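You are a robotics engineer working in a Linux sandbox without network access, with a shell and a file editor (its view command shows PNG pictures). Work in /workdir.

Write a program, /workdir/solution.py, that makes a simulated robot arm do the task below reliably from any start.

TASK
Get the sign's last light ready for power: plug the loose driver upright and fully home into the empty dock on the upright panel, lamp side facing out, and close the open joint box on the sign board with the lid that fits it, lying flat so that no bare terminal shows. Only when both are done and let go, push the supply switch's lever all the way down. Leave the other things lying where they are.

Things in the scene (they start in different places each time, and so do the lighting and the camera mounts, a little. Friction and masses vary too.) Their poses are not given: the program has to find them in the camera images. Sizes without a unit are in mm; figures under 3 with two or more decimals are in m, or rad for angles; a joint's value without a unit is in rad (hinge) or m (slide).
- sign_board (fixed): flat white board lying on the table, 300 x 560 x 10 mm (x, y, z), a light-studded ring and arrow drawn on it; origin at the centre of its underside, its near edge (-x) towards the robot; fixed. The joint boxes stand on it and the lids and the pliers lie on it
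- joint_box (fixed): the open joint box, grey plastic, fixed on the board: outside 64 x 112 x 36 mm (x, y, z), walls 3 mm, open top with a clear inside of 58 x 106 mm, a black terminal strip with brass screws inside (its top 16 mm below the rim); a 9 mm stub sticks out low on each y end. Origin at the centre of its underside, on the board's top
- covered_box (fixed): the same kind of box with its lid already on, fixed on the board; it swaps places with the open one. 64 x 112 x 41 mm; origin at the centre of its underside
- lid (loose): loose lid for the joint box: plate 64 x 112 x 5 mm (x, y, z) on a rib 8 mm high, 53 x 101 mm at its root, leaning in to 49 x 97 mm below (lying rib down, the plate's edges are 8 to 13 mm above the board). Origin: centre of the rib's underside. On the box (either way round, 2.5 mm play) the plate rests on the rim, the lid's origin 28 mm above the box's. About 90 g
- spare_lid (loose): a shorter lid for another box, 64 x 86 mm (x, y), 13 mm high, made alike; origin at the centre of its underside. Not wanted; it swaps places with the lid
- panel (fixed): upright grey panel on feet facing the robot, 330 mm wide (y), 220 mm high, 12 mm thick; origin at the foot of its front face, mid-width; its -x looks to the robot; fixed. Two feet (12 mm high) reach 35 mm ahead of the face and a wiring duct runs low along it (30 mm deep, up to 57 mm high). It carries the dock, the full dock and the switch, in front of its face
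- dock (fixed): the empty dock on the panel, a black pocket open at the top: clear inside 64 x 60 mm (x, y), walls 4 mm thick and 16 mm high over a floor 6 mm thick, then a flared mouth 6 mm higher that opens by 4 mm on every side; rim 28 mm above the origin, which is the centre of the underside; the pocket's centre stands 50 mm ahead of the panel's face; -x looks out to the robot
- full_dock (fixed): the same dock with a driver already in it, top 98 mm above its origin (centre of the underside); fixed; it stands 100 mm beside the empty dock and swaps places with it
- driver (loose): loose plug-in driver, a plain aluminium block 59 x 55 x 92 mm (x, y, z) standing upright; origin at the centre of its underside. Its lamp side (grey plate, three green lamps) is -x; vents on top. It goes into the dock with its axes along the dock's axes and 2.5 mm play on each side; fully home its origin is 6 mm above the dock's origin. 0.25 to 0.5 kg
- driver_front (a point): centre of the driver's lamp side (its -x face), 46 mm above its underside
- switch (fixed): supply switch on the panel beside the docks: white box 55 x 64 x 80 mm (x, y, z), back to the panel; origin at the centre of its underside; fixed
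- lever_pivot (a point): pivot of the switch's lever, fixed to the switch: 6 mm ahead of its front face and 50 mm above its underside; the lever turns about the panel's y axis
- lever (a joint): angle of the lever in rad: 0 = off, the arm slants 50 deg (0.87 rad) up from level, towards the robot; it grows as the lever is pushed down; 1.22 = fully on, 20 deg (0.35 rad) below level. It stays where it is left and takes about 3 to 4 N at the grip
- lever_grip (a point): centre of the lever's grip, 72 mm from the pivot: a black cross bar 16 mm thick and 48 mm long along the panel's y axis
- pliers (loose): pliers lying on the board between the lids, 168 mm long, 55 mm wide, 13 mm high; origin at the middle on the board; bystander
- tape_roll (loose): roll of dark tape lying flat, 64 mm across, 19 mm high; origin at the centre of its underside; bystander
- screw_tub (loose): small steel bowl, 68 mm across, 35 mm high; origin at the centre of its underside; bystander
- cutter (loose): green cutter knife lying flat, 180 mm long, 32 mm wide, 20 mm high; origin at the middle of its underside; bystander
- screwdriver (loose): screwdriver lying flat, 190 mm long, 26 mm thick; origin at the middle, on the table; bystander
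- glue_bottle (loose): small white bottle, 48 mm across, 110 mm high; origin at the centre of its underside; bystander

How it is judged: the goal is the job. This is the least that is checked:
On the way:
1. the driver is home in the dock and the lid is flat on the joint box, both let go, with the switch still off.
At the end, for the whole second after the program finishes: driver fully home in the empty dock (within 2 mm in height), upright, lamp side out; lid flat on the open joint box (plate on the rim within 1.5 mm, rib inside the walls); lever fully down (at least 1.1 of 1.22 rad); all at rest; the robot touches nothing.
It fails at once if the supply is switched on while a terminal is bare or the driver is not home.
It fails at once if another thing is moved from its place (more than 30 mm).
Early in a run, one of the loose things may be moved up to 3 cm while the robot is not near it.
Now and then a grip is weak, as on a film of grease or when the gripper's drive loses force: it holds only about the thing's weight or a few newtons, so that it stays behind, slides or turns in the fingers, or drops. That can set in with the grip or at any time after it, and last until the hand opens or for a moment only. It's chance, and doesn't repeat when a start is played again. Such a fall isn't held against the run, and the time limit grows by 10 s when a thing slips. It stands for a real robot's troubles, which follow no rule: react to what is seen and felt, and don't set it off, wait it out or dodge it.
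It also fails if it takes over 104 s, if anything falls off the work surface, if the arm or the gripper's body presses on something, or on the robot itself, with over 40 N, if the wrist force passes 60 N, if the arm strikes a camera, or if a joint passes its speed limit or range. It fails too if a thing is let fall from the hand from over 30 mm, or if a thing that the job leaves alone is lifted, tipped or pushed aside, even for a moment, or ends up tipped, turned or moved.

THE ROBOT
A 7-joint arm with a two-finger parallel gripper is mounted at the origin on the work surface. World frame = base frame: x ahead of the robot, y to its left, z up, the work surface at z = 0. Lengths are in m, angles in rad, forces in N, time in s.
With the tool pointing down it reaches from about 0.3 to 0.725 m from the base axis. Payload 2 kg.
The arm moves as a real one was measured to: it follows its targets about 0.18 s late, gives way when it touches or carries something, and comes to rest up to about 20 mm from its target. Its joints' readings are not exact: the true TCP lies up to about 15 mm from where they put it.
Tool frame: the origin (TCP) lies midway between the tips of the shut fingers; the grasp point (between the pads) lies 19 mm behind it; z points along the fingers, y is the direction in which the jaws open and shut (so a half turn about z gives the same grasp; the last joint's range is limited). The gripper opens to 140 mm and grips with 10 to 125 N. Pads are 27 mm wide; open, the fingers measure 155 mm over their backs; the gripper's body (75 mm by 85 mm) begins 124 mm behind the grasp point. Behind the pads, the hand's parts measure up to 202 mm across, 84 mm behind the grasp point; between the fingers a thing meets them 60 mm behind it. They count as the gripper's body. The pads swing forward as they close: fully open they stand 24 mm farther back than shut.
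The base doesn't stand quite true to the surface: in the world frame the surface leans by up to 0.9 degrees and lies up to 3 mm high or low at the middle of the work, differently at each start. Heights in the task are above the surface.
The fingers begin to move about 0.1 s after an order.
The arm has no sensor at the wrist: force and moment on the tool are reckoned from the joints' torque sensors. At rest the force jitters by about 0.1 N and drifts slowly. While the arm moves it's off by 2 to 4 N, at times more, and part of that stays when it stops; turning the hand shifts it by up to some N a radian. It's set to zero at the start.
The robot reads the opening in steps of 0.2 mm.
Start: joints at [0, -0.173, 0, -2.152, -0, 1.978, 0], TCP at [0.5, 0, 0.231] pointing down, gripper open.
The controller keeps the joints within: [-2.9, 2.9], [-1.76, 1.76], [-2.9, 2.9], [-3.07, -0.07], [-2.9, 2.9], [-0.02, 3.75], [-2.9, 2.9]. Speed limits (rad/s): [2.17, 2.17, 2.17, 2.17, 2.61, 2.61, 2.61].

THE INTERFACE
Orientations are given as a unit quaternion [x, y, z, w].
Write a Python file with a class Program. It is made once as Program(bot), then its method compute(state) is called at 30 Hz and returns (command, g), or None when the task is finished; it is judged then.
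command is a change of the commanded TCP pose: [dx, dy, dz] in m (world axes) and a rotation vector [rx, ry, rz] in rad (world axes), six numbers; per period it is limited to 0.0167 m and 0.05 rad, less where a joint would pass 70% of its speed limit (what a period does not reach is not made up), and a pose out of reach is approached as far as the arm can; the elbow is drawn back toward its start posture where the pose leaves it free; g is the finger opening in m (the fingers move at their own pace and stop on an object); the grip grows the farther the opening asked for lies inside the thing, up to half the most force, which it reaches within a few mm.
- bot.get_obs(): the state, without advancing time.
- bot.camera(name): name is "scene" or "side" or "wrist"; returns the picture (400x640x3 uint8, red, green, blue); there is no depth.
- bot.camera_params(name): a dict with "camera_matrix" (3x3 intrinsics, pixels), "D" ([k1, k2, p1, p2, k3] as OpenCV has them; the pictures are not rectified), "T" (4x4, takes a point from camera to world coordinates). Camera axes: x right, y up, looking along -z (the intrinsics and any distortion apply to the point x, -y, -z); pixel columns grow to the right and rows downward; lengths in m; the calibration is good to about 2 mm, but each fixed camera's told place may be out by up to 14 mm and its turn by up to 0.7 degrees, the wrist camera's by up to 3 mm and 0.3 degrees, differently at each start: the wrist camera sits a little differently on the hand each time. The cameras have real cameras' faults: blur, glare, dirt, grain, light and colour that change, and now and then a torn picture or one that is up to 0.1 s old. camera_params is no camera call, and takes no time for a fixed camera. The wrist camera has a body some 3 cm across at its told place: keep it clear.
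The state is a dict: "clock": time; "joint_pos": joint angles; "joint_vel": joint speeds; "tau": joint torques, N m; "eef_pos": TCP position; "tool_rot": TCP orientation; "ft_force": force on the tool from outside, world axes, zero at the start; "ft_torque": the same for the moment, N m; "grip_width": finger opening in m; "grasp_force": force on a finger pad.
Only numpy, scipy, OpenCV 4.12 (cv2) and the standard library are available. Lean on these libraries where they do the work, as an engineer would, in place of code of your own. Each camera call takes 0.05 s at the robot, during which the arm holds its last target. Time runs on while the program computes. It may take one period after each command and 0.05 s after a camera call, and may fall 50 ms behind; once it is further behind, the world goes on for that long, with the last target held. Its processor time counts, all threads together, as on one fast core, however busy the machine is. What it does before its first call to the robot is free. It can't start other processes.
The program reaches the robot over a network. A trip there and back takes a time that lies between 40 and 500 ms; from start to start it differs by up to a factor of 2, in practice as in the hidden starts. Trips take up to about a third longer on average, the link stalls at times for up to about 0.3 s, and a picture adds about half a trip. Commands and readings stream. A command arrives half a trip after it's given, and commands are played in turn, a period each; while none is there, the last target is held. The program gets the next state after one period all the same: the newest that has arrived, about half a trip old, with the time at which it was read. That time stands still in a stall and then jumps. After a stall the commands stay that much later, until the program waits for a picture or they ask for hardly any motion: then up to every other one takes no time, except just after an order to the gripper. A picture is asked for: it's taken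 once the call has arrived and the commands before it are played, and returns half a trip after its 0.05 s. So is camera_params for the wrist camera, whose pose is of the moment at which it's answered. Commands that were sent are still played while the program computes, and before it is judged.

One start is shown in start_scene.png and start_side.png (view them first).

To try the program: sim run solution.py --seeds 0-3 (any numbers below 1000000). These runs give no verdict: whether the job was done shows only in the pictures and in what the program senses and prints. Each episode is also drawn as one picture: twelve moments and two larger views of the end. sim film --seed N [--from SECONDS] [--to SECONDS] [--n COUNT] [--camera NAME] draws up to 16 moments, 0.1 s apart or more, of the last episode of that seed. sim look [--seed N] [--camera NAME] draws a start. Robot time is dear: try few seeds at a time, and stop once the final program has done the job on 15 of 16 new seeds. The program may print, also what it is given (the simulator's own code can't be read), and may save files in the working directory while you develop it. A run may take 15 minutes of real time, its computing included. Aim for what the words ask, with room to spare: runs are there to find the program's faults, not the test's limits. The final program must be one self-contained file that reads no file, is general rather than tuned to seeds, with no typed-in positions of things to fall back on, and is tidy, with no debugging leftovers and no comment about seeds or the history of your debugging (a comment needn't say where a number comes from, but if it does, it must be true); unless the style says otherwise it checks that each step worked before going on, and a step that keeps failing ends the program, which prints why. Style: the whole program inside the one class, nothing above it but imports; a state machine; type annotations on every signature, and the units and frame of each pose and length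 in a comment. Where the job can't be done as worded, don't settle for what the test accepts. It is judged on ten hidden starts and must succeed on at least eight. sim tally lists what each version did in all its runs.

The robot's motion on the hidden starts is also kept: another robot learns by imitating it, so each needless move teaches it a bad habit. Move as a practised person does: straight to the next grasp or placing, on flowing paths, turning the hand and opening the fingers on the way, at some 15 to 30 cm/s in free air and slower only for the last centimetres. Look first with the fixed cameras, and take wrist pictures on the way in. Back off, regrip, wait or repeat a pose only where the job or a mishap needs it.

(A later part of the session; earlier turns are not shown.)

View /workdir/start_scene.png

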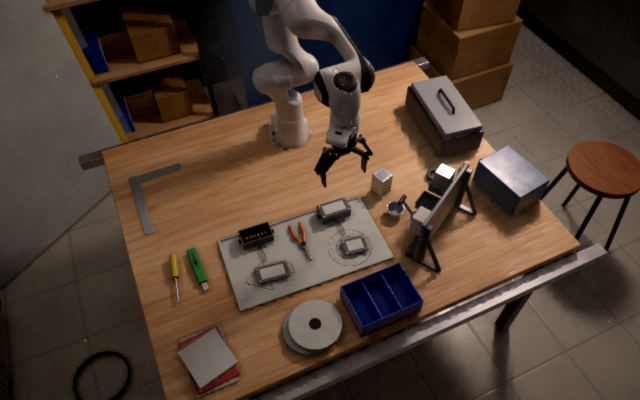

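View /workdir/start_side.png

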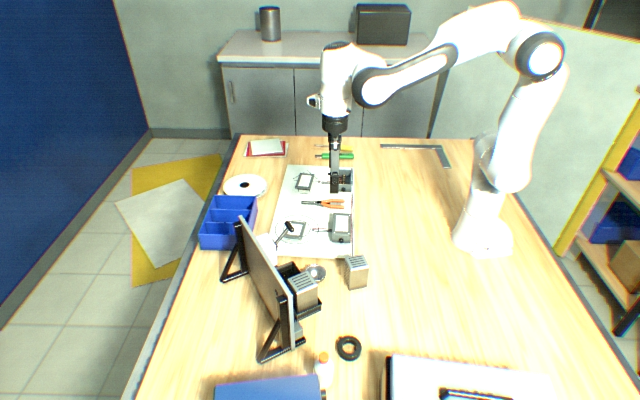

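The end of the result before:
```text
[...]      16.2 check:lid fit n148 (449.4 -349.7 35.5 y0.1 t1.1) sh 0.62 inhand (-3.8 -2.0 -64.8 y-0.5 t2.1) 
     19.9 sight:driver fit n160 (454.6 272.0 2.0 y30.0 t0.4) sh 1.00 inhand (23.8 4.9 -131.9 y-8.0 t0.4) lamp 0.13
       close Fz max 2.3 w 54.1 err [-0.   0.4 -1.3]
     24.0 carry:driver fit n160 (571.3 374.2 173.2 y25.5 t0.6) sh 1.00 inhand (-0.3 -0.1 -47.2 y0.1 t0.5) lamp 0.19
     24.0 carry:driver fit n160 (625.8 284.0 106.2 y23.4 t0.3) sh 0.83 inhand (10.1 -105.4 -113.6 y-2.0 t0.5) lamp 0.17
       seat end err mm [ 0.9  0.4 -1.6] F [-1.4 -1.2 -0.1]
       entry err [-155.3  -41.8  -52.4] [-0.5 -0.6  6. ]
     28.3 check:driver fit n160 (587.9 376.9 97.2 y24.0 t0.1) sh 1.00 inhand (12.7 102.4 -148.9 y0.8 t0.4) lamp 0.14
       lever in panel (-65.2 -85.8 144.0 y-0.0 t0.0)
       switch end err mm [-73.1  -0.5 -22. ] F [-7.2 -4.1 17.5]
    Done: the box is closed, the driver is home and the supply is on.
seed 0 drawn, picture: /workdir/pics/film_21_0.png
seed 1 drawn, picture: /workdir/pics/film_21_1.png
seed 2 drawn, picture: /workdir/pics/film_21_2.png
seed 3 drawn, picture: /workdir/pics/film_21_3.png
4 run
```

```bash
cd /workdir && cat show.py pk.py zoom.py; python3 show.py 220471582
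```

View /workdir/m.png

View /workdir/pics/film_21_1.png

```text
from dev import *
import sys,glob
P=load()
fn=sys.argv[1] if len(sys.argv)>1 else sorted(glob.glob('data/r_*'),key=lambda f:__import__('os').path.getmtime(f))[-1]
if not fn.endswith('pkl'): fn=glob.glob(f'data/r_*{fn}*')[0]
log,pics=pickle.load(open(fn,'rb'))
t=np.array([l['st']['clock'] for l in log]);k=t>0;log=[l for l,x in zip(log,k) if x];t=t[k]
H=np.array([l['hand'][:3,3] for l in log]);G=np.array([l['goal'][:3,3] for l in log]);S=np.array([P.twist(l['goal'],l['sent']) for l in log])
plot([(n,t,np.c_[H[:,i],G[:,i]]) for i,n in enumerate('xyz')]+[('lead',t,S[:,:3]),('bias',t,[l['bias'][:3] for l in log]),('F',t,[l['st']['ft_force'] for l in log]),('g',t,[[l['st']['grip_width'],l['g'],l['st']['grasp_force']/500] for l in log]),('speed',t,np.linalg.norm(np.gradient(G,axis=0),axis=1)*30)],'p.png',H=130)
ims=[]
for p in pics:
    if p['cam']!='wrist': continue
    v=P.View(**p['v']);im=(v.rgb[...,::-1]*(.6+.4*v.clear[...,None])).astype('u1').copy()
    for e,T,sh,lv in p['fits']:
        for u in P.project(v,P.place(T,e[:,:3])): cv2.circle(im,tuple(np.round(u).astype(int)),0,(0,0,255) if sh<.45 else (0,255,0))
    cv2.putText(im,'%.1f %s'%(p['t'],p['name']),(5,15),0,.5,(255,0,255));ims.append(im)
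ims=ims[:12]
while len(ims)%3: ims.append(0*ims[0])
cv2.imwrite('m.png',np.vstack([np.hstack(ims[i:i+3]) for i in range(0,len(ims),3)]))
from dev import *
import sys,glob
P=load();ims=[]
for a in sys.argv[1:]:
    f,ids=a.split(':');log,pics=pickle.load(open(glob.glob(f'data/r_*{f}*')[0],'rb'));pics=[p for p in pics if p['cam']=='wrist']
    for i in ids.split(','):
        p=pics[int(i)];im=p['v']['rgb'][...,::-1].copy();cv2.putText(im,'%s %d %.1f %s'%(f,int(i),p['t'],p['name']),(5,15),0,.5,(255,0,255));ims.append(im)
while len(ims)%3: ims.append(0*ims[0])
cv2.imwrite('m.png',np.vstack([np.hstack(ims[i:i+3]) for i in range(0,len(ims),3)]))
from dev import *
import sys,glob
P=load();ims=[]
for a in sys.argv[1:]:
    f,ids=a.split(':');log,pics=pickle.load(open(glob.glob(f'data/r_*{f}*')[0],'rb'));pics=[p for p in pics if p['cam']=='wrist']
    for i in ids.split(','):
        p=pics[int(i)];v=P.View(**p['v']);im=v.rgb[...,::-1];im=cv2.convertScaleAbs(im,alpha=250/np.percentile(im,99));im=cv2.resize(im,None,fx=3,fy=3,interpolation=cv2.INTER_CUBIC)
        for e,T,sh,lv in p['fits'][:2]:
            for u in P.project(v,P.place(T,e[:,:3])): cv2.circle(im,tuple(np.round((u+.5)*3-.5).astype(int)),1,(0,0,255),-1)
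        ims.append(im[480:1020,480:1440])
cv2.imwrite('m.png',np.vstack([np.hstack(ims[i:i+2]) for i in range(0,len(ims),2)]))
```

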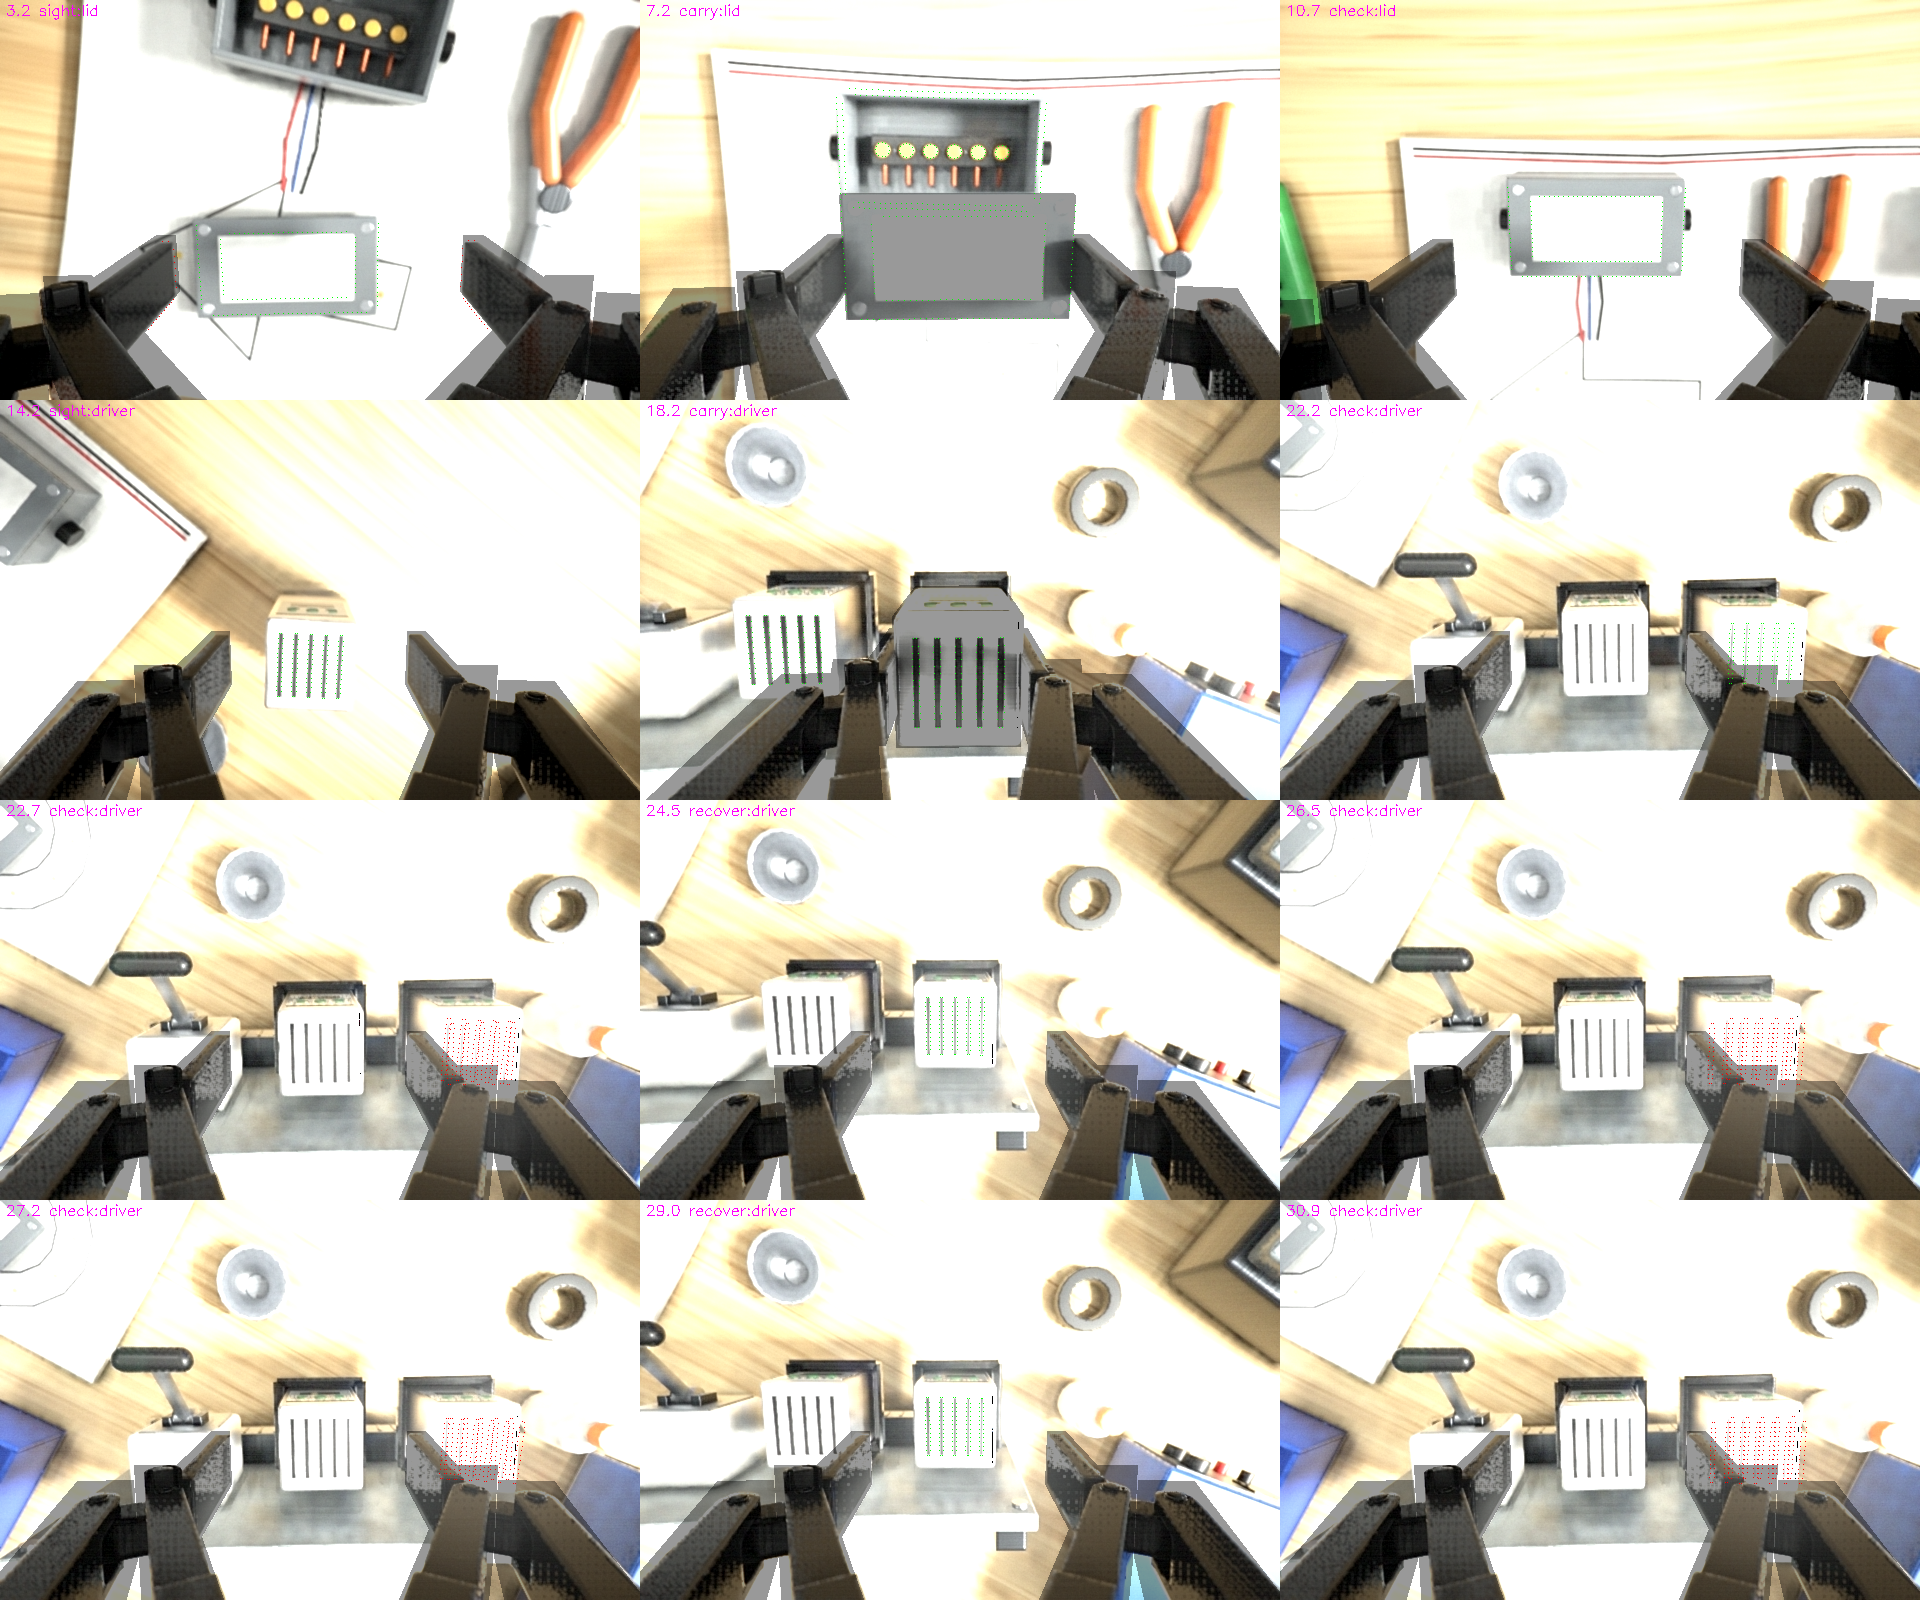

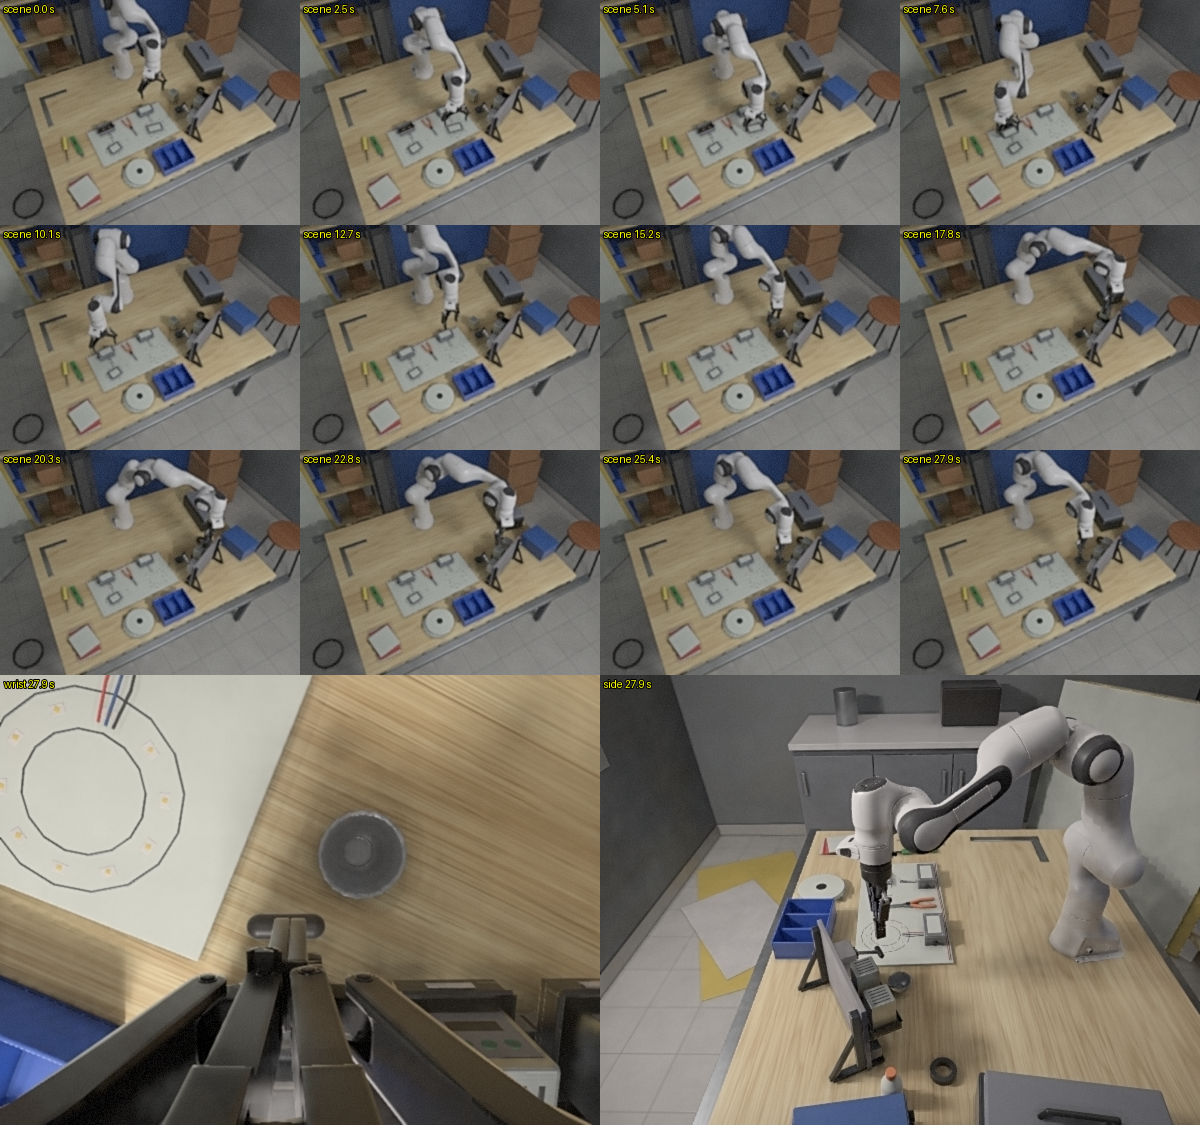

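```bash
cd /workdir && python3 show.py 220470797; sim film --seed 3 --from 4.2 --to 6.4 --n 12 --camera wrist
```

View /workdir/p.png

```text
picture: /workdir/pics/part_2_3.png
```

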